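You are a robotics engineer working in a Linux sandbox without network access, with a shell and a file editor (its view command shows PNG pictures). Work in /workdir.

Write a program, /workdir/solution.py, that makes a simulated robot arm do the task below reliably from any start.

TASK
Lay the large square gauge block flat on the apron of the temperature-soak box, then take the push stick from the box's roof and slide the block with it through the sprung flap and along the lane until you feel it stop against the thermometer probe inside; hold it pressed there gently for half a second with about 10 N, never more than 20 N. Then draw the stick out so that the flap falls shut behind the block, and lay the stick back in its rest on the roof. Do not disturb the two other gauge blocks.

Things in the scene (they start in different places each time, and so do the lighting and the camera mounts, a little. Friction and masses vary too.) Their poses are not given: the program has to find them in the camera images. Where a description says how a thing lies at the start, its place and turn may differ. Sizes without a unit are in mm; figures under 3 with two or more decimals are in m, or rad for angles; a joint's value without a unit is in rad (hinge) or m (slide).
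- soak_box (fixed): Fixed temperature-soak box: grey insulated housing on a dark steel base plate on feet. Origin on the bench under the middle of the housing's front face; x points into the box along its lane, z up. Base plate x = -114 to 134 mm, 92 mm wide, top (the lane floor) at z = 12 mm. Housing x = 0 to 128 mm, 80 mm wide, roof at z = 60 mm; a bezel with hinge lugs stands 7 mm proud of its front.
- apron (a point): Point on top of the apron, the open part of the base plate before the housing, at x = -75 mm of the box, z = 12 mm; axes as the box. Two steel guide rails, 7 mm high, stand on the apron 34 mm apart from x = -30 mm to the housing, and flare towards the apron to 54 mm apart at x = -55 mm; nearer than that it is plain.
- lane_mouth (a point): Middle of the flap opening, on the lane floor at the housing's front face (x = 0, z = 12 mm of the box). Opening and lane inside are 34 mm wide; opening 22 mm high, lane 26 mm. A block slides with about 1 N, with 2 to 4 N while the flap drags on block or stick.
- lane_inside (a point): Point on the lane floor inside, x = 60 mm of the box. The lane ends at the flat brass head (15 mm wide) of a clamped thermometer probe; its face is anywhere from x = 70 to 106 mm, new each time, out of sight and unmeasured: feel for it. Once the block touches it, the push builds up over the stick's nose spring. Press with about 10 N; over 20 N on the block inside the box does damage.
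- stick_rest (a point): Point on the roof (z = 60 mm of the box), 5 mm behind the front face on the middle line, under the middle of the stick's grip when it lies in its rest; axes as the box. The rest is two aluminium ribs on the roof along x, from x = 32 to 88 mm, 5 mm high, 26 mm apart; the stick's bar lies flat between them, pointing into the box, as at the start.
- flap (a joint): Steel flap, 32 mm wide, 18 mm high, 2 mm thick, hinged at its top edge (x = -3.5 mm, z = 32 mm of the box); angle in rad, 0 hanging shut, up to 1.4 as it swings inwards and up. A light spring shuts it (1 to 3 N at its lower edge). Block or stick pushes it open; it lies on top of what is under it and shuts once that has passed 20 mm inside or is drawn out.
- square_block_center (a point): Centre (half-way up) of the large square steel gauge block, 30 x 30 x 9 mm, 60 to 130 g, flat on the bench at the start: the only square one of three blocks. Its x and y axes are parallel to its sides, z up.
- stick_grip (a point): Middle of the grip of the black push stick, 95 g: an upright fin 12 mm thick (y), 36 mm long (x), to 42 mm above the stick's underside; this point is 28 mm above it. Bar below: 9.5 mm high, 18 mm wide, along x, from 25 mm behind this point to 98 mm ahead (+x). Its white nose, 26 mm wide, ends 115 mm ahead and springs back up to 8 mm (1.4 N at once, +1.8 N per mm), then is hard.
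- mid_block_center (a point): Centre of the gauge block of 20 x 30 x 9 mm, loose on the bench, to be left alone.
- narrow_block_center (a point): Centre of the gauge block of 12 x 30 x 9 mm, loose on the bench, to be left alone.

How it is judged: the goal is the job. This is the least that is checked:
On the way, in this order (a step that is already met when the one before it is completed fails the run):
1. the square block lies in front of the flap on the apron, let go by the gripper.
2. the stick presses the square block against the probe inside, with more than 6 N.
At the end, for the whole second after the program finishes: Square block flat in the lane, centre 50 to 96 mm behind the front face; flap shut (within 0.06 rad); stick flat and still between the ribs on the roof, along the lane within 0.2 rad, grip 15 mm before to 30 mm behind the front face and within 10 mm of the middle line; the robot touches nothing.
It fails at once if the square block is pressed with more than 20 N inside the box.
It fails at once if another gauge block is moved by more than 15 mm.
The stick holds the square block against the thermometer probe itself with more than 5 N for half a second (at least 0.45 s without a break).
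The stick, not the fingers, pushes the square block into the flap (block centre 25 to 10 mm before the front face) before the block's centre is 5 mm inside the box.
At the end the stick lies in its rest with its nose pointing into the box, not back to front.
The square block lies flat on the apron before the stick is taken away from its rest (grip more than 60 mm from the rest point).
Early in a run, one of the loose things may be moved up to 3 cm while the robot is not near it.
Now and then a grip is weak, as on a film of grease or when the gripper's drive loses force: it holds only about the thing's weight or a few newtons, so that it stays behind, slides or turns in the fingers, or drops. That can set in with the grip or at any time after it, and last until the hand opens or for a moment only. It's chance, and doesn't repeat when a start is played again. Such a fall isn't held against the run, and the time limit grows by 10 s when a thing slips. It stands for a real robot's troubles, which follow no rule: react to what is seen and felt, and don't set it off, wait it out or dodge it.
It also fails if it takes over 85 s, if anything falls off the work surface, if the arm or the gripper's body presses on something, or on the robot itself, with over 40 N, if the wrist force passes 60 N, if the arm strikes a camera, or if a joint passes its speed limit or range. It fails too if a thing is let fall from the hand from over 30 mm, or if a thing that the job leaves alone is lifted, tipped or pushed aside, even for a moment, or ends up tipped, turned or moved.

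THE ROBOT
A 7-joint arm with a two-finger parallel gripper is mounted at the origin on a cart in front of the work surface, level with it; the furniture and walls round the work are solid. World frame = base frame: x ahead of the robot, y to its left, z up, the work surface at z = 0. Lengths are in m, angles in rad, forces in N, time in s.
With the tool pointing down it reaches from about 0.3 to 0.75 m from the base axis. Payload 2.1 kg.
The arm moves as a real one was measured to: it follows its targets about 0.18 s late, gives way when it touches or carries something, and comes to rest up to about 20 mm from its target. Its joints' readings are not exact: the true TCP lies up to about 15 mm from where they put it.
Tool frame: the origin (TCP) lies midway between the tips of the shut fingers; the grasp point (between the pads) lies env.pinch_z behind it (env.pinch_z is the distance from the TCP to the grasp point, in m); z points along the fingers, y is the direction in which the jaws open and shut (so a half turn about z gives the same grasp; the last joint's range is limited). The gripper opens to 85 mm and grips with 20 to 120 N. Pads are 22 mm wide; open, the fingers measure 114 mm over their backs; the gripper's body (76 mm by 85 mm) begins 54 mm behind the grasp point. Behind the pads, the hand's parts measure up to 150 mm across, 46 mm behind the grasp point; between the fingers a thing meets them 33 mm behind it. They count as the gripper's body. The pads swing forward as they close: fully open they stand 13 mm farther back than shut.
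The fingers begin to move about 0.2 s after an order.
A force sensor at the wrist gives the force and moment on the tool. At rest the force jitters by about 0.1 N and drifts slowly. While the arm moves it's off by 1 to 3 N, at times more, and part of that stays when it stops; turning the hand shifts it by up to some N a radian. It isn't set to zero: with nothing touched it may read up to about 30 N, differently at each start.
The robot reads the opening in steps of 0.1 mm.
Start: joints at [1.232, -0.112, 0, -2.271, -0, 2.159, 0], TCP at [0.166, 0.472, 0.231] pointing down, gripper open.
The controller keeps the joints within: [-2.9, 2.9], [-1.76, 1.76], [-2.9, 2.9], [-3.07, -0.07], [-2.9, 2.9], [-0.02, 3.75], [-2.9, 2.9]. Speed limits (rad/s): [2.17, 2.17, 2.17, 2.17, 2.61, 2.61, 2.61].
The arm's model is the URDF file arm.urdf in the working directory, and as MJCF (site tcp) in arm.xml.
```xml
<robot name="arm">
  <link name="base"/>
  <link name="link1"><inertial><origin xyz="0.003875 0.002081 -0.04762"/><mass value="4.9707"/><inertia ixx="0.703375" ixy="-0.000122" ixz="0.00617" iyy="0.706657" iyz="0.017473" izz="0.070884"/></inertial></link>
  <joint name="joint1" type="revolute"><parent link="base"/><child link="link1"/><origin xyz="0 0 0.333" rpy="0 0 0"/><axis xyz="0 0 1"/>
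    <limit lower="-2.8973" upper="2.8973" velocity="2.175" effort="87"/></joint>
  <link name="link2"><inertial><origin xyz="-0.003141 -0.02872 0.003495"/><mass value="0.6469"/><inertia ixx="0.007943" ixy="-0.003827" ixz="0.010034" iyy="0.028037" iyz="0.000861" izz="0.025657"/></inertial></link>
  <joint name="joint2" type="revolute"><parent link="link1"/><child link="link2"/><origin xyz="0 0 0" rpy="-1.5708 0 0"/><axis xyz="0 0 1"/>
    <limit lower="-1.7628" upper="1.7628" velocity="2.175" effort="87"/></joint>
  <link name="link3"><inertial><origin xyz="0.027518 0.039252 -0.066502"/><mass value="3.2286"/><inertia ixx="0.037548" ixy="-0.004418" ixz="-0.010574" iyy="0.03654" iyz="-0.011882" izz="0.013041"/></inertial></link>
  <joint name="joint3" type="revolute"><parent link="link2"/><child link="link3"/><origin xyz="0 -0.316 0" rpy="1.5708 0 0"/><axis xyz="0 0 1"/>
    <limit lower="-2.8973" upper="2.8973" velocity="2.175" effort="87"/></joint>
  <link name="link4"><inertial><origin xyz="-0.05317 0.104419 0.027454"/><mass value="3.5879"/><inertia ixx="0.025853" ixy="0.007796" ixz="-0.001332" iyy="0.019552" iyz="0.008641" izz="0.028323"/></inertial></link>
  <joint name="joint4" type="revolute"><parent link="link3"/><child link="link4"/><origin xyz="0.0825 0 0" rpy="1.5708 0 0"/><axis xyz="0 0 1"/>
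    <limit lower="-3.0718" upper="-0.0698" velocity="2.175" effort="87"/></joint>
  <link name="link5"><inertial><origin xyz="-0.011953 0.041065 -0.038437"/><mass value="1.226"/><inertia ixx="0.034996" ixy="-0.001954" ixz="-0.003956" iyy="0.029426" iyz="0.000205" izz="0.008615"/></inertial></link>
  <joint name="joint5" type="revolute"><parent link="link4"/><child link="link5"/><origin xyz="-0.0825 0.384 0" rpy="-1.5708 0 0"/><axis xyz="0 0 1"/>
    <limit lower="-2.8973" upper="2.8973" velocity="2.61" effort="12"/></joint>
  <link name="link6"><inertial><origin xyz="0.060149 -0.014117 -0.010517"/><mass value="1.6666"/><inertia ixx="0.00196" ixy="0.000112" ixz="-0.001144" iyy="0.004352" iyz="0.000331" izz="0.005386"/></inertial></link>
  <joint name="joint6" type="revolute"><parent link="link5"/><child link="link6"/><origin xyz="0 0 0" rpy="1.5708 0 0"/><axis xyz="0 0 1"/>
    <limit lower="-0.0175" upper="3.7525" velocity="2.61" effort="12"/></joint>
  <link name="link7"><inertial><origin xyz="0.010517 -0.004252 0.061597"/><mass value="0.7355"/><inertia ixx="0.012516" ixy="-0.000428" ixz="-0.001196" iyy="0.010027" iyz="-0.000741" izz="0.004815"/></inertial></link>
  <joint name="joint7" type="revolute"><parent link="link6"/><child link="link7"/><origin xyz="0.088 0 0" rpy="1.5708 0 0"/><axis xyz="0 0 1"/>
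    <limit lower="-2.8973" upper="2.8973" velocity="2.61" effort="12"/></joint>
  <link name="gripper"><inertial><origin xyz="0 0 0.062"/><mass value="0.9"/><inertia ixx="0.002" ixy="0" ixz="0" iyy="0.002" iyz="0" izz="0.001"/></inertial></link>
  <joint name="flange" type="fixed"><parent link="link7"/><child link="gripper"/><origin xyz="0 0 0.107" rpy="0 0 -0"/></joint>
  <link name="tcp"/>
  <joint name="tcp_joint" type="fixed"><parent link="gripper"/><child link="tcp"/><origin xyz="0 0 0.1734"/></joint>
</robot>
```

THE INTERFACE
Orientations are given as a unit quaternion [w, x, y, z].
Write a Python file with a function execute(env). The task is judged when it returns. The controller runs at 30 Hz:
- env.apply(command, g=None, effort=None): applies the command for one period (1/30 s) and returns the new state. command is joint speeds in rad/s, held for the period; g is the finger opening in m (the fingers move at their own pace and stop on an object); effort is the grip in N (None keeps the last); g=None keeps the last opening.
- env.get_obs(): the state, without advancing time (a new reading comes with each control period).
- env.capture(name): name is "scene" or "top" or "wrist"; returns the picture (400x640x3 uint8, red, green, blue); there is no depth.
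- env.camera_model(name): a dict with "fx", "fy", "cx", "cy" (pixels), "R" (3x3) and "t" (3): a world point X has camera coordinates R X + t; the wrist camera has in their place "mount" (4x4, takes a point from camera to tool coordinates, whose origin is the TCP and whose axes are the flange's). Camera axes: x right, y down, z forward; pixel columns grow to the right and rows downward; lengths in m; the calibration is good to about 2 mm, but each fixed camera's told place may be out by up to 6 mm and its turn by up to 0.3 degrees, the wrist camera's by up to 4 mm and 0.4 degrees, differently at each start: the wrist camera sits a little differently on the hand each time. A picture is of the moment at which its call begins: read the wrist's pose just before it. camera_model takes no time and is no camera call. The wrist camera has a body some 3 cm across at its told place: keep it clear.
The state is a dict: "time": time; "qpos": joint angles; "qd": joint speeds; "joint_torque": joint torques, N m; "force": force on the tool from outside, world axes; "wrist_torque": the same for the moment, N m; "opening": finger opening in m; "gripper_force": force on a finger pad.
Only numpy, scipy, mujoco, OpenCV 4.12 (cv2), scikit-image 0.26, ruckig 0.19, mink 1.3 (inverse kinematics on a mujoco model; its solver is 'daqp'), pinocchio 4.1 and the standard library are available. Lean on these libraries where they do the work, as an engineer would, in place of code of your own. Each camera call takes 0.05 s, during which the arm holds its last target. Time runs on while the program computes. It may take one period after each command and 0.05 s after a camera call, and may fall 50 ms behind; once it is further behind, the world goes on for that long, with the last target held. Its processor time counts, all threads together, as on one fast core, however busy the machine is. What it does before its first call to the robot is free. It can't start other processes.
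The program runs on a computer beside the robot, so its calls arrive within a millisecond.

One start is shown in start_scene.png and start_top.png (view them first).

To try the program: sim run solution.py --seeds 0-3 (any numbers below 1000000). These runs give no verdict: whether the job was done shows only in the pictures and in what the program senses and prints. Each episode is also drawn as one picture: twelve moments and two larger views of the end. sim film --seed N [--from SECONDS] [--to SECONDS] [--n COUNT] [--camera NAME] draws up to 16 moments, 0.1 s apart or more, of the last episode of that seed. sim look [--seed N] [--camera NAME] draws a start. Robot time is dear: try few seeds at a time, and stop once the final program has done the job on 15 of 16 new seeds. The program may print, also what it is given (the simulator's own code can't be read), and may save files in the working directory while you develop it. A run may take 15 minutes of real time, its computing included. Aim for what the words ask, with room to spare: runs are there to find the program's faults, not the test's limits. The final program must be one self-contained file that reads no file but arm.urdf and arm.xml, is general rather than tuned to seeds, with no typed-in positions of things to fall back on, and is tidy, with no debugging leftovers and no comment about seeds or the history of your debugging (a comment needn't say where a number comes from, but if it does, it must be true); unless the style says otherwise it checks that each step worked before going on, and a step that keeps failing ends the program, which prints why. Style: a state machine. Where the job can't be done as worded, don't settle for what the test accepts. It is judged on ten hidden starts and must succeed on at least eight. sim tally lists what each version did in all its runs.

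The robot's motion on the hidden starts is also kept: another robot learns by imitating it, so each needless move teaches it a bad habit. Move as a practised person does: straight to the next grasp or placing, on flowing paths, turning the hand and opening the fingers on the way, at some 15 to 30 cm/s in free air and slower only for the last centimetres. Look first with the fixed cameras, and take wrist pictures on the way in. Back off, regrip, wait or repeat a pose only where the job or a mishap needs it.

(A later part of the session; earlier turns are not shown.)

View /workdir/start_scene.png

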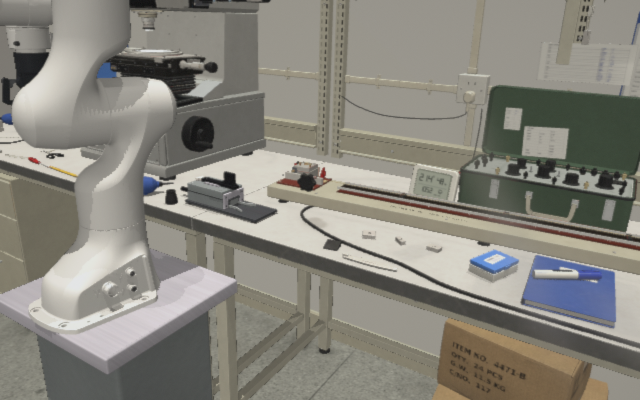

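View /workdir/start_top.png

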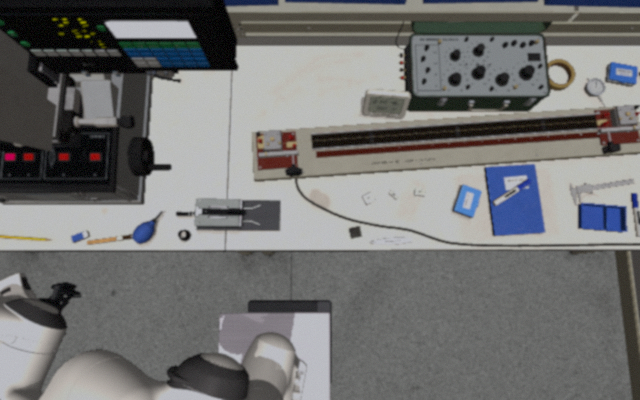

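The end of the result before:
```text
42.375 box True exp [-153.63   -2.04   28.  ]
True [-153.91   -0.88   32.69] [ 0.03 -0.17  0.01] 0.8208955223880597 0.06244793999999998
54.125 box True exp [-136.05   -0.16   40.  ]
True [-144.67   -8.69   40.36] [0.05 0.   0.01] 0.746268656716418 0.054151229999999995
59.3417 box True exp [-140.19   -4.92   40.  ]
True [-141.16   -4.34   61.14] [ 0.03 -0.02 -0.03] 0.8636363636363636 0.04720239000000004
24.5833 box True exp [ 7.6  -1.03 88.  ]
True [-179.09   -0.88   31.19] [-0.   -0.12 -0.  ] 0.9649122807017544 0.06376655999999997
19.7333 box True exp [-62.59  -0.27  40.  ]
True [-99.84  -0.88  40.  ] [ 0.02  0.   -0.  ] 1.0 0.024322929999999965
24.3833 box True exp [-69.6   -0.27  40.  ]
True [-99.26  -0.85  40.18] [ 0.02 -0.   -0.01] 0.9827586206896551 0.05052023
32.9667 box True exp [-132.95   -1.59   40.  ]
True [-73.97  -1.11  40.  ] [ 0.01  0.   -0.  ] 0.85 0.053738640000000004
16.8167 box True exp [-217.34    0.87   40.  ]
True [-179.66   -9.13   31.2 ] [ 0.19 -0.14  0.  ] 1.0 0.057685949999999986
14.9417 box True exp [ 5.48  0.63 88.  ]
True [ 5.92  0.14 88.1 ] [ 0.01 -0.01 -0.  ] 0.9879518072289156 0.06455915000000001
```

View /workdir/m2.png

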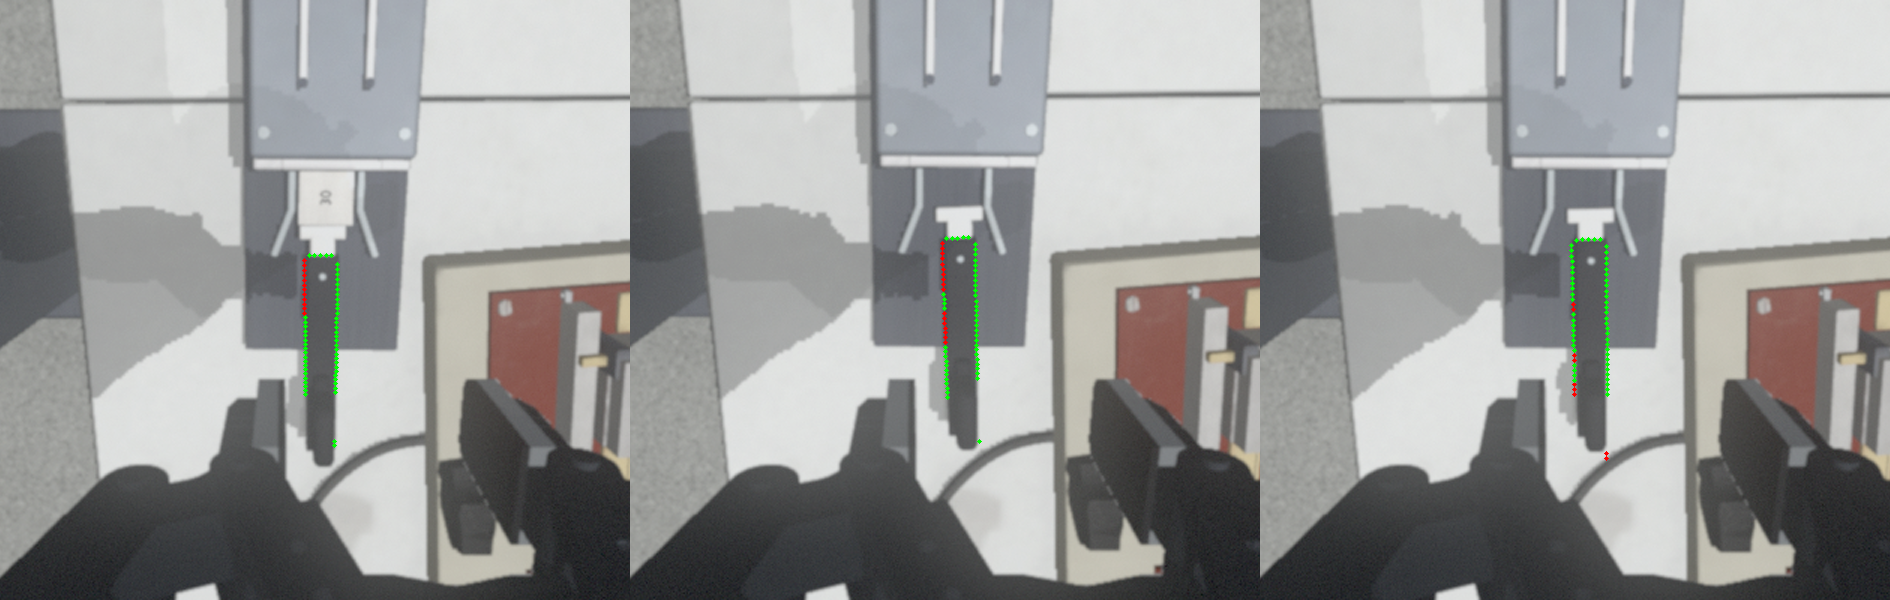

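```bash
cd /workdir; python - <<'E'
from ed import sub
sub('src/f_job.py',("""            for T, spread in ((self.resting(T, camera, dot), [0.003, 0.003, 0.002, 0.03, 0.03, 0.04]),
                              (T, [0.006, 0.006, 0.006, 0.08, 0.08, 0.04])):
                scene.put("stick", T, spread)
                if self.see_stick(shot, least=0.7):
                    return True
""","""            scene.put("stick", self.resting(T, camera, dot), [0.003, 0.003, 0.002, 0.03, 0.03, 0.04])
            if self.see_stick(shot):
                return True
            scene.put("stick", T, [0.006, 0.006, 0.006, 0.08, 0.08, 0.04])
            if self.see_stick(shot, least=0.7):
                return True
"""))
sub('src/a_head.py',("12 * MM, 35 * MM","12 * MM, 45 * MM"))
E
export OMP_NUM_THREADS=1; python v8.py 9 40.5 52.5 57.4;python v8.py 6 23; cat > build.sh <<'E'
#!/bin/bash
cd /workdir; cat src/[a-f]*.py | grep -v '#DBG' > solution.py; python -m py_compile solution.py; awk 'length>125{print FILENAME": "FNR": "length}' solution.py; wc -l solution.py
E
chmod +x build.sh; ./build.sh; python -m pyflakes solution.py 2>&1 | head; grep -n "^class Job" solution.py
```

```bash
cd /workdir; sleep 3; sed -n '/^# -* the job/,/^    def survey/p' solution.py
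```

```text
42.375 box True exp [-153.63   -2.04   28.  ]
True [-153.28   -0.33   40.24] [0.01 0.   0.01] 0.7580645161290323 0.05973875000000001
54.125 box True exp [-136.05   -0.16   40.  ]
True [-144.67   -8.69   40.36] [0.05 0.   0.01] 0.746268656716418 0.05794657999999997
59.3417 box True exp [-140.19   -4.92   40.  ]
True [-144.83   -7.27   40.35] [0.03 0.   0.01] 0.6515151515151515 0.04562337000000005
24.5833 box True exp [ 7.6  -1.03 88.  ]
True [-179.09   -0.88   31.19] [-0.   -0.12 -0.  ] 0.9649122807017544 0.06276826000000002
solution.py: 176: 129
solution.py: 716: 128
solution.py: 1649: 136
1820 solution.py
918:class Job:
```

```text
# ---------------------------------------------------------------- the job

class Mishap(Exception):
    """A step went wrong. Without a state to go to, the step's usual recovery follows."""

    def __init__(self, why, state=None):
        super().__init__(why)
        self.state = state


# A grip on the block. It leans and shifts towards the camera's side; with pull it serves only to pull the block clear.
Grasp = namedtuple("Grasp", "heading lean shift opening pull")

# Outline of a finger and its link pins: along the pad, outwards from its face, up from its tip.
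FINGER = np.array([[x * half, out, up] for x in (-1, 0, 1)
                   for half, out, up in ((11, 0, 0), (11, 8, 0), (8, 14, 8), (13, 0, 20), (13, 14, 20),
                                         (19.5, 1, 39), (19.5, 14, 39), (14, 32, 45))]) * MM
# Clutter near the blocks may be this tall, and may stand this far clear of the bench on its feet.
CLUTTER_HEIGHT, OVERHANG_HEIGHT = 55 * MM, 20 * MM


class Job:
    """Each state is a method that returns the next state or raises Mishap."""
    RECOVERY = {"survey": "survey",
                "fly_to_block": "search_block", "approach_block": "search_block", "search_block": "search_block",
                "grasp_block": "retry_grasp", "pull_block_out": "retry_grasp", "retry_grasp": "search_block",
                "place_block": "place_block", "leave_block": "search_block",
                "take_stick": "find_stick", "grip_stick": "find_stick", "find_stick": "find_stick",
                "line_up": "recheck_hold", "push": "recheck_hold", "press": "recheck_hold",
                "back_off": "recheck_hold", "draw_out": "recheck_hold", "lay_back": "recheck_hold",
                "recheck_hold": "set_down", "set_down": "find_stick", "leave_stick": "find_stick"}
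    TRIES = 4

    OPENING, TIGHT_OPENING = 45 * MM, 38 * MM
    BLOCK_EFFORT, STICK_EFFORT = 50, 80
    TIP_CLEARANCE, CARRY_HEIGHT, HOVER_HEIGHT = 2.8 * MM, 40 * MM, 118 * MM
    PULL_OUT = 35 * MM
    STICK_GRASP = frame([2 * MM, 0, -15.7 * MM])
    SLIDE_HEIGHT, OVER_ROOF = FLOOR + 2.2 * MM, ROOF + 15 * MM
    REST_NOSE, OUT_NOSE = REST_X + NOSE_X, -24 * MM
    PRESS, NOSE_SPRING, PRESS_TIME = 10.0, 1.8 / MM, 0.6

    def __init__(self, env):
        self.env = env
        self.labels = Labels()
        self.scene = Scene(env.camera_model("wrist"))
        self.arm = Arm(env, self.scene)
        self.idle_force, self.bump_limit = self.arm.force(), None
        self.last_q, self.travel = self.arm.q, np.zeros(2)
        self.bench, self.candidates, self.box_seen_at = None, [], None
        # The square block: sightings of its label, deviation of its height, and how to grip it.
        self.sightings, self.block_doubt = 0, 0.3 * MM
        self.grasp, self.failed_grasps, self.wanted_room = None, [], 7 * MM
        self.others, self.views = {}, []
        # The stick: its frame in the hand, what the pictures' measure of that is off by, its dot's pixel.
        self.hold, self.hold_bias, self.dot = None, None, None
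        self.slips, self.stick_fell, self.landed_high = 0, False, False
        # The push: x of the block's rear face at first and now, force reading with no load, sliding drag.
        self.block_start = self.block_rear = APRON_X - BLOCK_SIDE / 2
        self.zero, self.drags, self.pressed = np.zeros(3), [], False

    def run(self):
        state, failures = "survey", Counter()
        while state != "done":
            print(f"{self.env.get_obs()['time']:5.1f} s  {state}")
            self.bump_limit = 12.0
            try:
                state = getattr(self, state)()
            except Mishap as mishap:
                print(f"         {mishap}")
                self.arm.halt()
                self.arm.load, self.bump_limit = np.zeros(3), None
                failures[state] += 1
                if failures[state] >= self.TRIES:
                    self.follow()
                    print(f"Stopped: {state} failed {self.TRIES} times; the last time, {mishap}.")
                    return
                state = mishap.state or self.RECOVERY[state]
        print("Done: the block is in the box and the stick is back in its rest.")

    # ---- moving and feeling

    def tick(self, pause=0.0):
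        """One control period, with a watch for unexpected contact."""
        arm = self.arm
        arm.tick(pause)
        extra = np.median(arm.forces[-3:], axis=0) - self.idle_force
        if self.bump_limit is not None and norm(extra) > self.bump_limit:
            arm.give_way(5 * MM * extra / norm(extra))
            self.bump_limit = None
            self.follow()
            self.idle_force = arm.force()
            raise Mishap(f"the hand met something with {norm(extra):.0f} N")
        if self.bump_limit is not None:
            self.idle_force = self.idle_force + np.clip(0.15 * extra, -0.3, 0.3)

    def follow(self, until=0.0, look=None, period=0.3, stop=None):
        """Run the plan to `until` seconds before its end, taking pictures for look; True if stop() ends it."""
        arm, due = self.arm, self.arm.now
        while arm.time_left > until:
            shooting = look is not None and arm.now >= due
            self.tick(0.05 if shooting else 0.0)
            if stop is not None and stop():
                return True
            if shooting:
                due = arm.now + period
                look(self.shoot())
        return False

    def wait(self, seconds, stop=None):
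        end = self.arm.now + seconds
        while self.arm.now < end:
            self.tick()
            if stop is not None and stop():
                return True
        return False

    def here(self):
        return self.scene.tool(self.arm.q) @ UPRIGHT

    def pose_of(self, upright):
        pose = np.r_[upright[:3, 3], angles(upright)]
        pose[3] = self.arm.goal[3] + wrap(pose[3] - self.arm.goal[3])
        return pose

    def rise_to(self, z, speed=0.16, ramp=0.35):
        goal = self.arm.goal
        self.arm.go(np.r_[goal[:2], max(z, goal[2]), goal[3:]], speed, ramp)

    def in_box(self, name):
        return inv(self.scene.pose["box"]) @ self.scene.world(name, self.arm.q)

    def grip_is_firm(self):
        return self.arm.obs["gripper_force"] > 0.5 * self.arm.effort

    def close_on(self, width, effort, tolerance=3.5 * MM):
        """Shut the fingers and check that they hold something of this width; a weak grip is taken again."""
        arm, widths = self.arm, []

        def settled():
            widths.append(arm.obs["opening"])
            return len(widths) > 7 and widths[-3] - widths[-1] < 0.3 * MM and widths[-1] < max(widths) - 2 * MM

        self.bump_limit = None
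        for _ in range(2):
            widths.clear()
            arm.grip(0.0, effort)
            self.wait(1.5, settled)
            if abs(arm.obs["opening"] - width) > tolerance:
                raise Mishap(f"the fingers closed to {arm.obs['opening'] / MM:.0f} mm, not {width / MM:.0f} mm")
            if self.grip_is_firm():
                return
            arm.grip(width + 12 * MM)
            self.wait(1.0, lambda: arm.obs["opening"] > width + 8 * MM)
        raise Mishap("the grip has no force")

    def let_go(self, name):
        """Open the fingers; what they held stays where it is."""
        arm, scene = self.arm, self.scene
        opening = self.OPENING
        if name in scene.in_hand:
            scene.put(name, scene.world(name, arm.q), np.zeros(6))
            opening = max(opening, arm.obs["opening"] + 8 * MM)
        enough = min(arm.obs["opening"] + 6 * MM, opening - 3 * MM)
        arm.grip(opening)
        limit, self.bump_limit = self.bump_limit, None
        opened = self.wait(1.2, lambda: arm.obs["opening"] > enough)
        self.bump_limit, self.idle_force = limit, arm.force(2)
        if not opened:
            raise Mishap("the fingers did not open")

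    def touch_down(self, pose, check=None):
        """End a plan that leads to just above pose by sinking until the load is carried.

        Returns how far above pose that happened.
        """
        arm = self.arm
        free = arm.force(12)[2]

        def carried(force):
            if check is not None:
                check()
            return arm.force(2)[2] - free > force

        if not self.follow(0.25, stop=lambda: carried(5.0)):
            arm.go(pose - [0, 0, 5 * MM, 0, 0, 0], 0.018, 0.2, 0.25)
            free = arm.force(8)[2]
            self.follow(stop=lambda: carried(2.5))
        arm.give_way(np.zeros(3))
        return self.here()[2, 3] - pose[2]

    # ---- looking

    def shoot(self):
        obs = self.env.get_obs()
        q = np.array(obs["qpos"])
        self.scene.loosen("joints", np.hypot(0.0005, 0.002 * (q - self.last_q)))
        self.last_q, self.travel = q, (self.scene.kin(q)[1] @ obs["qd"])[:2]
        return Shot(self.env.capture("wrist"), obs)

    def see_box(self, shot):
        steps = None
        if self.box_seen_at is None:
            steps = lattice((0.024, 0.002), (0.024, 0.002), None, None, None, (0.09, 0.03))
        elif self.arm.now - self.box_seen_at > 2:
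            steps = lattice((0.007, 0.0007), (0.007, 0.0007), None, None, None, None)
        seen = self.scene.fit(shot, "box", steps)
        if seen:
            self.box_seen_at = self.arm.now
        return seen

    def ground(self, point):
        """Height of the bench, the box's plate or its roof at this place."""
        x, y, _ = carry(inv(self.scene.pose["box"]), point)
        if not (PLATE[0, 0] < x < PLATE[1, 0] and abs(y) < PLATE[1, 1]):
            return 0.0
        return FLOOR if x < 0 else ROOF

    def expect_block(self, xy, yaw):
        self.scene.put("block", frame([*xy, self.ground([*xy, 0]) + BLOCK_HEIGHT], yaw), np.zeros(6))
        self.sightings = 0

    def see_block(self, shot, radius):
        """Read the labels round the square block's expected place; True if it is among them."""
        scene = self.scene
        camera, expected = scene.camera(shot.q), scene.pose["block"][:3, 3]
        found = self.labels.read(shot, camera, expected, radius, self.travel)
        squares = []
        for match, lead, name, T in found:
            distance = norm(T[:3, 3] - expected)
            if name == "30" and lead > 0.02 and (match > 0.92 or distance < 0.045):
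                squares.append((match + lead, T))
            elif name != "30" and (distance > 0.012 or not self.sightings):
                self.others[name] = T
        if not squares:
            return False
        T = max(squares, key=lambda entry: entry[0])[1]
        pixel, yaw = camera.project(T[:3, 3]), angles(T)[0]
        if not self.sightings or norm(T[:3, 3] - expected) > 9 * MM + 2 * self.block_doubt:
            centre = camera.lift(pixel, self.ground(T[:3, 3]) + BLOCK_HEIGHT)
            scene.put("block", frame(centre, yaw), [0.01, 0.01, self.block_doubt, 0, 0, 0])
            self.others = {name: other for name, other in self.others.items() if norm(other[:2, 3] - centre[:2]) > 0.012}
            self.sightings = 0
        scene.sight(shot, "block", np.zeros((1, 3)), pixel, 0.4 + 6 * norm(self.travel))
        earlier = angles(scene.pose["block"])[0]
        scene.pose["block"] = frame(scene.pose["block"][:3, 3], earlier + 0.6 * wrap(yaw - earlier, np.pi / 2))
        self.sightings += 1
        return True

    def expected_dot(self, shot):
        return self.scene.camera(shot.q).project(carry(self.scene.world("stick", shot.q), STICK_DOT))

    def stick_dots(self, shot, reach):
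        camera = self.scene.camera(shot.q)
        dot = carry(self.scene.world("stick", shot.q), STICK_DOT)
        scale = camera.K[0, 0] / (camera.P[2] @ [*dot, 1])
        return shot.dots(camera.project(dot), 2.2 * MM * scale, min(reach * scale, 380))

    def see_stick(self, shot, steps=None, least=0.55):
        """Refine the pose of the lying stick by its outline and its dot."""
        if not self.scene.fit(shot, "stick", steps, least=least):
            return False
        dot = next(self.stick_dots(shot, 4 * MM), None)
        if dot is not None:
            self.scene.sight(shot, "stick", STICK_DOT[None], dot, 0.7)
        return True

    def measure_hold(self, shot):
        """The stick's frame in the hand as a picture shows it, and its dot's pixel; None if it is not made out."""
        dot = next(self.stick_dots(shot, 30 * MM), None)
        if dot is None:
            return None
        trial = self.scene.fork()
        trial.put("stick", self.hold, [5 * MM, 0.3 * MM, 4 * MM, 0.003, 0.12, 0.003], in_hand=True)
        trial.sight(shot, "stick", STICK_DOT[None], dot, 0.3)
        return (trial.pose["stick"], dot) if trial.fit(shot, "stick", reaches=(8, 4, 3)) else None

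    def adopt_hold(self, shot):
        """Take over the stick's frame in the hand from a picture; False if it is not made out."""
        measured = self.measure_hold(shot)
        if measured is None:
            return False
        if self.hold_bias is None:
            # The first grip, on the stick in its rest, is known exactly: it calibrates the measurement.
            if norm(measured[1] - self.expected_dot(shot)) > 9:
                return False
            self.hold_bias = inv(measured[0]) @ self.hold
        held = UPRIGHT @ measured[0] @ self.hold_bias
        self.set_hold(held)
        self.dot = measured[1]
        return True

    # ---- the block's grasp

    def room_round(self, points):
        """Distance from points above the bench to tall clutter, which is taken to have upright sides."""
        room = self.bench.room(points[..., :2])[..., 1]
        if self.views:
            lowered = points * [1, 1, 0] + OVERHANG_HEIGHT * UP
            near, in_sight = map(np.array, zip(*[view.room(p) for view in self.views[-3:] for p in (points, lowered)]))
            # The wrist pictures are more exact than the top camera's, so they need less margin.
            near = near + 4 * MM
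            room = np.where(in_sight.any(0), np.where(in_sight, near, -1).max(0), np.minimum(room, near.max(0)))
        return np.where((points[..., 2] > OVERHANG_HEIGHT - 3 * MM) & (points[..., 2] < CLUTTER_HEIGHT), room, 1)

    def plan_grasp(self, turn_cost):
        """Choose the grip on the square block that keeps the hand clear of everything round it.

        Plain grips are preferred: upright, centred, wide open and near the present heading.
        """
        T, before = self.scene.pose["block"], self.grasp
        sides = before.heading + wrap(angles(T)[0] - before.heading, np.pi / 2) + np.arange(-2, 3) * np.pi / 2
        sides = sides[abs(sides - np.arctan2(T[1, 3], T[0, 3]) - np.pi) < 2.6]
        options = [Grasp(side, lean, shift, opening, False) for side in sides for lean in (-0.15, 0, 0.15)
                   for shift in (-4 * MM, 0, 4 * MM) for opening in (self.OPENING, self.TIGHT_OPENING)]
        options += [Grasp(side + twist, lean, 0, self.OPENING + 5 * MM * (abs(twist) > 0.3), True)
                    for side in sides for twist in (-0.6, -0.3, 0, 0.3, 0.6) for lean in (0, 0.45, 0.7)]
        heading, lean, shift, opening, pull = np.transpose(options)
        ahead = np.c_[np.cos(heading), np.sin(heading), 0 * heading]
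        finger = FINGER + np.multiply.outer(opening / 2, [[0, 1, 0]])
        points = np.concatenate([finger, finger * [1, -1, 1]], axis=1)
        points = points @ Rotation.from_euler("ZY", np.c_[heading, lean]).as_matrix().transpose(0, 2, 1)
        points += ([*T[:2, 3], self.TIP_CLEARANCE] + shift[:, None] * ahead + np.outer(9 * MM * abs(lean), UP))[:, None]
        tips = points[:, np.tile(FINGER[:, 2] < BLOCK_HEIGHT, 2)]
        tips = np.concatenate([tips + (way * pull[:, None] * ahead)[:, None] for way in (5 * MM, self.PULL_OUT)], axis=1)

        room = self.room_round(points).min(1)
        cost = np.clip(self.wanted_room - room, 0, 0.06) * (2 if self.views else 0.5)
        cost += 0.8 * np.clip(self.wanted_room - self.bench.room(tips[..., :2])[..., 0].min(1), 0, 0.025)
        for name, other in self.others.items():
            outside = abs(carry(inv(other), tips)[..., :2]) - [BLOCK_SIDE / 2, BLOCK_WIDTH[name] / 2]
            gap = (norm(np.maximum(outside, 0), axis=2) + np.minimum(outside.max(2), 0)).min(1)
            cost += 2 * np.maximum(5 * MM - gap, 0)
        cost += turn_cost * abs(heading - before.heading) + 5 * MM * abs(lean - before.lean)
        cost += 12 * MM * abs(lean) + 0.3 * abs(shift) + 1.5 * MM * (opening < self.OPENING)
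        cost += pull * (8 * MM + 0.5 * (opening - self.OPENING) if self.views else 1)
        for failed in self.failed_grasps:
            cost += (pull == failed.pull) * np.where(abs(wrap(heading - failed.heading, np.pi)) < 0.15, 15 * MM, 6 * MM)
        self.grasp = options[cost.argmin()]

    def block_grasp(self, height, upright=False):
        """Hand pose for the chosen grip, drawn back along the fingers to this height above the block's underside."""
        (heading, lean, shift, *_), T = self.grasp, self.scene.pose["block"]
        lean = 0.0 if upright else lean
        xy = T[:2, 3] + (shift + height * np.tan(lean)) * np.array([np.cos(heading), np.sin(heading)])
        return np.r_[xy, T[2, 3] - BLOCK_HEIGHT + height + 9 * MM * abs(lean), heading, lean, 0]

    def back_away(self):
        """Let go of the block and withdraw along the fingers, to look at it afresh."""
        arm, scene = self.arm, self.scene
        self.let_go("block")
        self.expect_block(scene.pose["block"][:2, 3], angles(scene.pose["block"])[0])
        arm.go(self.withdrawn(CLUTTER_HEIGHT + 5 * MM), 0.13, 0.35)
        arm.go(self.block_grasp(0.08, upright=True), 0.13, 0.4, 0.3)
        self.follow()
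        self.grasp = self.grasp._replace(lean=0)

    def withdrawn(self, z):
        """The hand's goal, drawn back along the fingers up to the height z."""
        goal = self.arm.goal
        axis = frame(goal[:3], *goal[3:])[:3, 2]
        return goal + np.r_[axis * max(z - goal[2], 0) / axis[2], 0, 0, 0]

    def block_is_placed(self):
        T = self.in_box("block")
        placed = abs(T[0, 3] - APRON_X) < 9 * MM and abs(T[1, 3]) < 6 * MM and abs(wrap(angles(T)[0], np.pi / 2)) < 0.15
        if placed:
            self.block_start = self.block_rear = T[0, 3] - BLOCK_SIDE / 2
        return placed

    # ---- the stick in the hand

    def set_hold(self, held):
        """held: the stick's frame in the upright hand frame. The pads keep it in the hand's middle plane."""
        self.hold = UPRIGHT @ frame(held[:3, 3] * [1, 0, 1], pitch=angles(held)[1])
        self.scene.put("stick", self.hold, np.zeros(6), in_hand=True)

    def stick_pose(self, nose_x, height):
        """Hand pose that puts the held stick level along the lane, with its underside at this height."""
        stick = self.scene.pose["box"] @ frame([nose_x - NOSE_X, 0, height + GRIP_HEIGHT])
        return self.pose_of(stick @ inv(self.hold) @ UPRIGHT)

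    def nose(self):
        """The underside of the stick's tip, in the box's frame, were its spring slack."""
        return carry(self.in_box("stick"), [NOSE_X, 0, -GRIP_HEIGHT])

    def nose_is_inside(self):
        x, y, z = self.nose()
        return x > self.OUT_NOSE + 8 * MM and abs(y) < 15 * MM and z < FLOOR + 20 * MM

    def nose_is_in_lane(self):
        x, y, z = self.nose()
        behind_block = PLATE[0, 0] + 2 * MM < x < self.block_rear + 5 * MM and abs(y) < 7 * MM and abs(z - FLOOR) < 6 * MM
        return self.nose_is_inside() or (behind_block and abs(angles(self.in_box("stick"))[0]) < 0.12)

    def still_held(self):
        if self.arm.obs["opening"] < FIN_WIDTH - 5 * MM:
            self.stick_fell = True
            raise Mishap("the stick slipped out of the fingers", "find_stick")

    def feel_stick(self):
        self.still_held()
        if not self.grip_is_firm():
            raise Mishap("the grip on the stick gave way")

    def dot_is_hidden(self):
        return self.nose_is_inside() and self.nose()[0] > 16 * MM

    def watch_stick(self, shot):
        """The stick's dot stays at one pixel as long as the stick does not move in the fingers."""
        if self.dot_is_hidden():
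            return
        if self.dot is None and not self.adopt_hold(shot):
            raise Mishap("the stick is not seen in the fingers")
        dot = next(shot.dots(self.dot, 6.3, 8), None)
        if dot is None or (abs(dot - self.dot) > [1.4, 3.0]).any():
            raise Mishap("the stick moved in the fingers")

    def carry_stick(self, nose_x, height):
        """Plan the stick's way up, along the lane's line and down to a nose place and height."""
        arm, nose = self.arm, self.nose()
        goal = self.stick_pose(nose_x, height)
        if norm(nose[:2] - [nose_x, 0]) < 8 * MM:
            arm.go(goal, 0.08, 0.3)
            return
        clear = self.OVER_ROOF if max(nose[0], nose_x) > self.OUT_NOSE + 6 * MM else FLOOR + 25 * MM
        over = self.stick_pose(nose_x, clear)
        rise, sink = abs(over[2] - arm.goal[2]), clear - height
        ramp = 0.22 if rise < 0.02 else 0.38
        arm.go(np.r_[arm.goal[:2], over[2], arm.goal[3], over[4:]], 0.15, ramp, 0.25)
        arm.go(over, 0.21, 0.4, 0.25 if rise < 0.02 else 0.3)
        if sink > 0.03:
            arm.go(goal, 0.13, 0.42, 0.55)
        else:
            arm.go(goal, 0.05, 0.28, 0.25)

    def lane_force(self, periods=3):
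        """Force on the stick in the box's axes, with the reading's offset taken off."""
        return (self.arm.force(periods) - self.zero) @ self.scene.pose["box"][:3, :3]

    def slide_step(self, brace):
        """Lean into the push by up to brace N, and yield to floor and rails. Returns the resistance."""
        arm, axes = self.arm, self.scene.pose["box"][:3, :3]
        self.feel_stick()
        force, nose_x = self.lane_force(), self.nose()[0]
        arm.load = 0.95 * np.clip(-force[0], 0, brace) * axes[:, 0]
        excess = np.array([0, force[1] - np.clip(force[1], -3, 3), max(force[2] - 2, 0)])
        if excess.any():
            arm.add(np.r_[axes @ np.clip(excess, -3, 3) * 0.06 * MM, 0, 0, 0], 0.15)
        self.block_rear = max(self.block_rear, nose_x)
        if 18 * MM < nose_x < PROBE_X[0] - BLOCK_SIDE - 3 * MM:
            self.drags.append(-self.lane_force(1)[0])
        return -force[0]

    def go_on(self):
        """The state that carries on with the stick in hand."""
        if self.pressed:
            return "draw_out" if self.nose_is_inside() else "lay_back"
        return "push" if self.nose_is_in_lane() else "line_up"

    # ---- states: the block

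    def survey(self):
```

```bash
cd /workdir; sed -n '176p;716p;1649p' solution.py; python - <<'E'
import ast,re
src=open('solution.py').read(); t=ast.parse(src)
names=set()
for n in ast.walk(t):
    if isinstance(n,(ast.FunctionDef,ast.ClassDef)): names.add(n.name)
    if isinstance(n,ast.Name) and isinstance(n.ctx,ast.Store): names.add(n.id)
    if isinstance(n,ast.Attribute) and isinstance(n.ctx,ast.Store): names.add(n.attr)
print([n for n in names if len(re.findall(r'\b'+n+r'\b',src))<2])
E
grep -n -i "seed\|debug" solution.py; sed -n '/^    def survey/,/^    def line_up/p' solution.py
```

```text
        tall = cv2.dilate((low & (cv2.dilate(broad, np.ones((7, 7), np.uint8)) > 0)).astype(np.uint8), np.ones((3, 3), np.uint8))
        self.clearance = signed_distance(cv2.morphologyEx(coloured.astype(np.uint8), cv2.MORPH_OPEN, np.ones((4, 4), np.uint8)))
        print(f"         pressed with {force:.1f} N, probe at about x = {(nose_x - force / self.NOSE_SPRING + BLOCK_SIDE) / MM:.0f} mm")
['execute', '__call__']
    def survey(self):
        """Find the box and the square block with the fixed cameras, and the wrist camera's mount by the fingers."""
        env, scene = self.env, self.scene
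        from_above, from_aside = np.mean([env.capture("top") for _ in range(2)], axis=0), env.capture("scene")
        if not scene.fit(self.shoot(), "hand", lattice((0.007, 0.0007), (0.007, 0.0007), (0.006, 0.002), None, None, None)):
            raise Mishap("the fingers were not found in the wrist picture")
        self.bench = BenchMap(from_above, Camera(env.camera_model("top")), BLOCK_HEIGHT)
        box, quality = find_box(self.bench)
        self.candidates = find_blocks(self.bench, from_aside, Camera(env.camera_model("scene")))
        if quality < 0.4 or not self.candidates:
            raise Mishap("the box or the blocks were not found from above")
        scene.put("box", box, [0.007, 0.007, 0, 0, 0, 0.05])
        self.arm.obs = env.get_obs()
        return "fly_to_block"

    def fly_to_block(self):
        """Swing towards the likeliest block, passing over the box and measuring it on the way."""
        arm, scene = self.arm, self.scene
        self.expect_block(*self.candidates.pop(0)[1:])
        self.grasp = Grasp(angles(scene.pose["box"])[0] % (2 * np.pi) + 1.0, 0, 0, self.OPENING, False)
        self.plan_grasp(2 * MM)
        hover = self.block_grasp(self.HOVER_HEIGHT)
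        over_box = carry(scene.pose["box"], [0, 0.02, 0.17])
        arm.go(np.r_[over_box, (arm.goal[3] + hover[3]) / 2, 0, 0], 0.29, 0.6)
        arm.go(hover, 0.27, 0.6, 0.6)
        arm.grip(self.OPENING)

        def distance():
            return norm(self.here()[:2, 3] - over_box[:2])

        def look(shot):
            scene.put("stick", scene.pose["box"] @ frame([REST_X, 0, ROOF + GRIP_HEIGHT]), np.zeros(6))
            self.see_box(shot)

        self.follow(stop=lambda: distance() < 0.09)
        self.follow(0.8, look, 0.25, stop=lambda: distance() > 0.11)
        self.follow(0.6)
        return "approach_block"

    def approach_block(self):
        """Come down to just above the clutter, steering by the square block's label."""
        arm, scene = self.arm, self.scene

        def hover():
            return self.block_grasp(CLUTTER_HEIGHT, upright=self.grasp.pull)

        def look(shot):
            if self.see_block(shot, 0.08 if self.sightings else 0.12):
                self.views.append(ClutterView(shot, scene.camera(shot.q), scene.tool(shot.q), scene.pose["block"]))
                self.plan_grasp(4 * MM)
                arm.steer(hover())

        def lined_up():
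            left = arm.goal - arm.plan(arm.now + 0.35)
            return self.sightings >= 2 and norm(left[:2]) < 2 * MM and norm(left[3:]) < 0.05 and left[2] > -3 * MM

        self.plan_grasp(2 * MM)
        arm.go(hover(), 0.11, 0.45, 0.45)
        self.follow(0, look, 0.2, lined_up)
        if self.sightings == 1:
            look(self.shoot())
            self.follow(stop=lined_up)
        if self.sightings < 2:
            raise Mishap("the square block is not where it was expected")
        return "pull_block_out" if self.grasp.pull else "grasp_block"

    def grasp_block(self):
        """Sink round the square block and grip it."""
        arm, scene = self.arm, self.scene
        height = self.TIP_CLEARANCE - tip_setback(BLOCK_SIDE)

        def last_look(shot):
            if self.see_block(shot, 0.03):
                yaw = self.grasp.heading
                self.grasp = self.grasp._replace(heading=yaw + wrap(angles(scene.pose["block"])[0] - yaw, np.pi / 2))
                arm.steer(self.block_grasp(height))

        arm.grip(self.grasp.opening)
        arm.go(self.block_grasp(height + 10 * MM), 0.075 if self.grasp.lean else 0.1, 0.4, np.inf)
        arm.go(self.block_grasp(height), 0.035, 0.3, 0.35)
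        self.follow(0.85)
        self.follow(0.55, last_look, 1.0)
        free = arm.force(8)[2]
        if self.follow(0.05, stop=lambda: arm.force(2)[2] - free > 5):
            arm.give_way(1.5 * MM * UP)
            self.follow()
            if self.here()[2, 3] > self.block_grasp(height)[2] + 4 * MM:
                raise Mishap("the fingers landed on something beside the square block")
        self.close_on(BLOCK_SIDE, self.BLOCK_EFFORT)
        offset = (inv(self.here()) @ scene.pose["block"])[:3, 3]
        lean = angles(self.here())[1]
        scene.put("block", UPRIGHT @ frame(offset * [1, 0, 1], pitch=-lean), np.zeros(6), in_hand=True)
        return "place_block"

    def pull_block_out(self):
        """Come in low from the free side of a hemmed-in block, and slide it out to where it can be gripped."""
        arm = self.arm
        grasp = self.block_grasp(0.0)
        arm.grip(self.grasp.opening)
        out = np.array([np.cos(grasp[3]), np.sin(grasp[3]), 0, 0, 0, 0])
        # Leaning towards the base stretches the wrist out, and then the forearm would have to spin.
        arm.idle_joint = arm.FOREARM_ROLL
        self.follow()
        self.wait(2 * DT)
        arm.idle_joint = arm.ELBOW_SWING
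        arm.go(self.block_grasp(CLUTTER_HEIGHT) + 12 * MM * out, 0.07, 0.5)
        arm.go(grasp + 12 * MM * out + [0, 0, 5 * MM, 0, 0, 0], 0.07, 0.4, 0.2)
        self.bump_limit = 22.0
        self.touch_down(grasp + 12 * MM * out)
        grasp[2] = self.here()[2, 3] + 1.5 * MM
        arm.go(grasp + 12 * MM * out, 0.02, 0.15)
        self.follow()
        free = arm.force(3)
        arm.go(grasp - 2 * MM * out, 0.025, 0.25)
        self.follow(stop=lambda: norm(arm.force(2) - free) > 4)
        arm.give_way(np.zeros(3))
        self.close_on(BLOCK_SIDE + 4 * MM, self.BLOCK_EFFORT, tolerance=9 * MM)
        self.scene.put("block", inv(self.scene.tool(arm.q)) @ self.scene.pose["block"], np.zeros(6), in_hand=True)
        self.bump_limit, self.idle_force = 12.0, arm.force()
        arm.go(arm.goal + self.PULL_OUT * out, 0.08, 0.3)
        self.follow(0.1)
        self.failed_grasps = []
        self.back_away()
        return "approach_block"

    def retry_grasp(self):
        """Try for a grip that leaves more room."""
        self.failed_grasps.append(self.grasp)
        self.wanted_room += 4 * MM
        self.back_away()
        return "approach_block"

    def place_block(self):
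        """Carry the block low, come in along the lane and set it on the apron."""
        arm, scene = self.arm, self.scene

        def over_lane(x, height):
            block = scene.pose["box"] @ frame([x, 0, height + BLOCK_HEIGHT])
            return self.pose_of(block @ inv(scene.pose["block"]) @ UPRIGHT)

        def check():
            if arm.obs["opening"] < BLOCK_SIDE - 6 * MM:
                self.block_doubt = 3 * MM
                raise Mishap("the square block slipped out of the fingers", "search_block")

        def look(shot):
            if self.see_box(shot):
                arm.steer(over_lane(APRON_X, FLOOR + 4 * MM))

        height = self.CARRY_HEIGHT - self.TIP_CLEARANCE
        far = norm(arm.goal[:2] - over_lane(APRON_X, 0)[:2]) > 0.13
        hemmed_in = far and self.room_round(np.array([[[*arm.goal[:2], self.CARRY_HEIGHT]]]))[0, 0] < 45 * MM
        arm.go(self.withdrawn(CLUTTER_HEIGHT + 4 * MM if hemmed_in else self.CARRY_HEIGHT), 0.13, 0.3)
        if far:
            arm.go(over_lane(APRON_X - 0.09, height), 0.24, 0.45, 0.33)
        arm.go(over_lane(APRON_X, height - 8 * MM), 0.19, 0.45, 0.45 if far else 0.25)
        arm.go(over_lane(APRON_X, FLOOR + 4 * MM), 0.05, 0.3, 0.33)
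        arrival = arm.now + arm.time_left
        self.follow(1.05, stop=check)
        self.follow(0, look, 0.25, lambda: check() or arm.now > arrival - 0.4)
        if self.box_seen_at is None:
            raise Mishap("the box was not found in the wrist pictures")
        self.touch_down(over_lane(APRON_X, FLOOR), check)
        self.let_go("block")
        return "leave_block"

    def leave_block(self):
        """Rise from the block and check on the way that it lies well."""
        scene = self.scene
        self.expect_block(scene.pose["block"][:2, 3], angles(scene.pose["block"])[0])
        self.rise_to(ROOF + GRIP_HEIGHT + self.STICK_GRASP[2, 3] + 10 * MM, 0.18, 0.38)
        for pause in (0.27, 0.2):
            self.wait(pause)
            shot = self.shoot()
            self.see_box(shot)
            if self.see_block(shot, 0.03):
                break
        if not (self.sightings and self.block_is_placed()):
            raise Mishap("the square block does not lie well on the apron")
        return "take_stick"

    def search_block(self):
        """Look for the square block from higher up: where it was last, then at the other likely places."""
        arm, scene = self.arm, self.scene
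        self.let_go("block")
        spots = [scene.pose["block"][:2, 3]] + [xy for _, xy, _ in self.candidates[:4]]
        heading = arm.goal[3]
        self.grasp, self.views = Grasp(heading, 0, 0, self.OPENING, False), []
        for xy in spots:
            self.expect_block(xy, heading)
            self.rise_to(0.07)
            arm.go(np.r_[xy - 0.03 * np.array([np.cos(heading), np.sin(heading)]), 0.125, heading, 0, 0], 0.22, 0.45, 0.35)
            self.follow()
            if self.see_block(self.shoot(), 0.16):
                return "take_stick" if self.block_is_placed() else "approach_block"
        self.expect_block(spots[0] + 0.03 * np.array([np.sin(heading), -np.cos(heading)]), heading)
        raise Mishap("the square block was not found")

    # ---- states: the stick

    def stick_grasp(self, above=0.0):
        return self.pose_of(self.scene.pose["stick"] @ self.STICK_GRASP @ frame([0, 0, above]))

    def take_stick(self):
        """Move on to the stick in its rest, measuring it on the way."""
        arm, scene = self.arm, self.scene
        scene.put("stick", scene.pose["box"] @ frame([REST_X, 0, ROOF + GRIP_HEIGHT]), [0.006, 0.003, 0, 0, 0, 0.04])
        arm.go(self.stick_grasp(10 * MM), 0.15, 0.45, 0.45)
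        arm.go(self.stick_grasp(), 0.04, 0.3, 0.35)
        arrival, seen = arm.now + arm.time_left, False

        def look(shot):
            nonlocal seen
            self.see_box(shot)
            steps = None if seen else lattice((0.008, 0.001), (0.005, 0.0007), None, None, None, (0.06, 0.02))
            if self.see_stick(shot, steps):
                seen = True
                arm.steer(self.stick_grasp())

        self.follow(0.85)
        self.follow(0, look, 0.25, lambda: arm.now > arrival - 0.2)
        if not seen:
            raise Mishap("the stick was not seen in its rest")
        self.follow(0.2)
        return "grip_stick"

    def grip_stick(self):
        """Shut the fingers on the fin, and note how the stick then sits in the hand and in the picture."""
        arm, scene = self.arm, self.scene
        self.zero = arm.force(8)
        self.close_on(FIN_WIDTH, self.STICK_EFFORT)
        self.set_hold(inv(self.here()) @ scene.pose["stick"])
        self.slips, self.stick_fell, self.dot = 0, False, None
        if not (self.dot_is_hidden() or self.adopt_hold(self.shoot())):
            raise Mishap("the stick does not sit in the fingers as expected")
        return self.go_on()

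    def line_up(self):
```

```bash
cd /workdir; python - <<'E'
from ed import sub
sub('src/b_top.py',("""        tall = cv2.dilate((low & (cv2.dilate(broad, np.ones((7, 7), np.uint8)) > 0)).astype(np.uint8), np.ones((3, 3), np.uint8))
""","""        tall = low & (cv2.dilate(broad, np.ones((7, 7), np.uint8)) > 0)
        tall = cv2.dilate(tall.astype(np.uint8), np.ones((3, 3), np.uint8))
"""))
sub('src/d_label.py',("""        self.clearance = signed_distance(cv2.morphologyEx(coloured.astype(np.uint8), cv2.MORPH_OPEN, np.ones((4, 4), np.uint8)))
""","""        coloured = cv2.morphologyEx(coloured.astype(np.uint8), cv2.MORPH_OPEN, np.ones((4, 4), np.uint8))
        self.clearance = signed_distance(coloured)
"""))
sub('src/f_job.py',("""        print(f"         pressed with {force:.1f} N, probe at about x = {(nose_x - force / self.NOSE_SPRING + BLOCK_SIDE) / MM:.0f} mm")
""","""        probe_x = nose_x - force / self.NOSE_SPRING + BLOCK_SIDE
        print(f"         pressed with {force:.1f} N, probe at about x = {probe_x / MM:.0f} mm")
"""),
("    TRIES = 4\n","    TRIES, VISITS = 4, 7\n"),
("""        state, failures = "survey", Counter()
        while state != "done":
""","""        state, failures, visits = "survey", Counter(), Counter()
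        while state != "done":
            visits[state] += 1
            if visits[state] > self.VISITS:
                self.follow()
                print(f"Stopped: the job keeps coming back to {state} without getting on.")
                return
"""))
E
./build.sh; sim run solution.py --seeds 100-103 | cut -c1-160
```

```text
1828 solution.py
seed 100: ran (26.74 s, 0.38 s of it while the program computed)
  peaks (forces smoothed over 0.04 s; joint_speed as a share of its limit): {'wrist_N': 10.6, 'joint_speed': 0.54}
  printed:
      0.0 s  survey
      0.6 s  fly_to_block
      4.5 s  approach_block
      5.2 s  grasp_block
      6.8 s  place_block
     10.7 s  leave_block
     11.3 s  take_stick
     12.7 s  grip_stick
     13.2 s  line_up
     15.3 s  push
     17.7 s  press
             pressed with 9.6 N, probe at about x = 103 mm
     20.8 s  draw_out
     21.9 s  lay_back
     24.6 s  leave_stick
    Done: the block is in the box and the stick is back in its rest.
seed 101: ran (24.91 s, 0.38 s of it while the program computed)
  peaks (forces smoothed over 0.04 s; joint_speed as a share of its limit): {'wrist_N': 10.46, 'joint_speed': 0.53}
  printed:
      0.0 s  survey
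      0.6 s  fly_to_block
      4.1 s  approach_block
      4.8 s  grasp_block
      6.4 s  place_block
     10.5 s  leave_block
     10.8 s  take_stick
     12.2 s  grip_stick
     12.8 s  line_up
     14.9 s  push
     17.4 s  press
             pressed with 9.8 N, probe at about x = 80 mm
     19.3 s  draw_out
     20.2 s  lay_back
     22.8 s  leave_stick
    Done: the block is in the box and the stick is back in its rest.
seed 102: ran (25.04 s, 0.38 s of it while the program computed)
  peaks (forces smoothed over 0.04 s; joint_speed as a share of its limit): {'wrist_N': 10.32, 'joint_speed': 0.44}
  printed:
      0.0 s  survey
      0.6 s  fly_to_block
      4.1 s  approach_block
      4.8 s  grasp_block
      6.4 s  place_block
      9.9 s  leave_block
     10.3 s  take_stick
     11.7 s  grip_stick
     12.3 s  line_up
     14.3 s  push
     16.7 s  press
             pressed with 9.4 N, probe at about x = 94 mm
     19.3 s  draw_out
     20.3 s  lay_back
     22.9 s  leave_stick
    Done: the block is in the box and the stick is back in its rest.
seed 103: ran (24.83 s, 0.37 s of it while the program computed)
  peaks (forces smoothed over 0.04 s; joint_speed as a share of its limit): {'wrist_N': 10.99, 'joint_speed': 0.55}
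  printed:
      0.0 s  survey
      0.6 s  fly_to_block
      3.8 s  approach_block
      4.5 s  grasp_block
      6.1 s  place_block
      9.5 s  leave_block
      9.8 s  take_stick
     11.2 s  grip_stick
     11.8 s  line_up
     13.8 s  push
     16.3 s  press
             pressed with 10.1 N, probe at about x = 100 mm
     19.0 s  draw_out
     20.1 s  lay_back
     22.7 s  leave_stick
    Done: the block is in the box and the stick is back in its rest.
seed 100 drawn, picture: /workdir/pics/film_54_100.png
seed 101 drawn, picture: /workdir/pics/film_54_101.png
seed 102 drawn, picture: /workdir/pics/film_54_102.png
seed 103 drawn, picture: /workdir/pics/film_54_103.png
4 run
```

View /workdir/pics/film_54_100.png

```bash
cd /workdir; sim film --seed 101 --from 16 --to 22 --n 12 --camera wrist
```

View /workdir/pics/part_7_101.png

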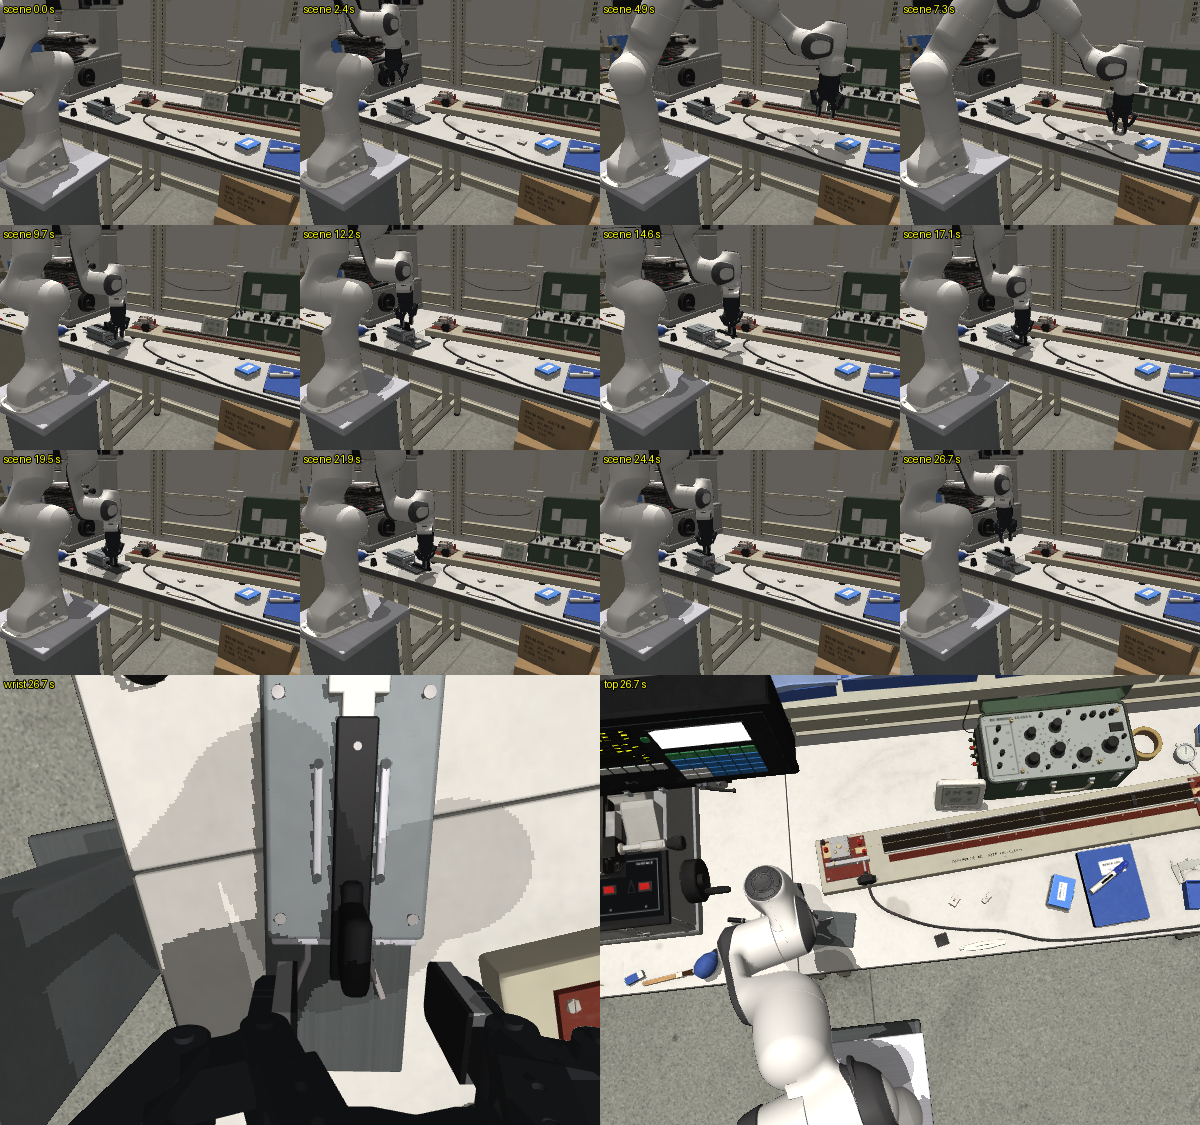

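```text
picture: /workdir/pics/part_7_101.png
```

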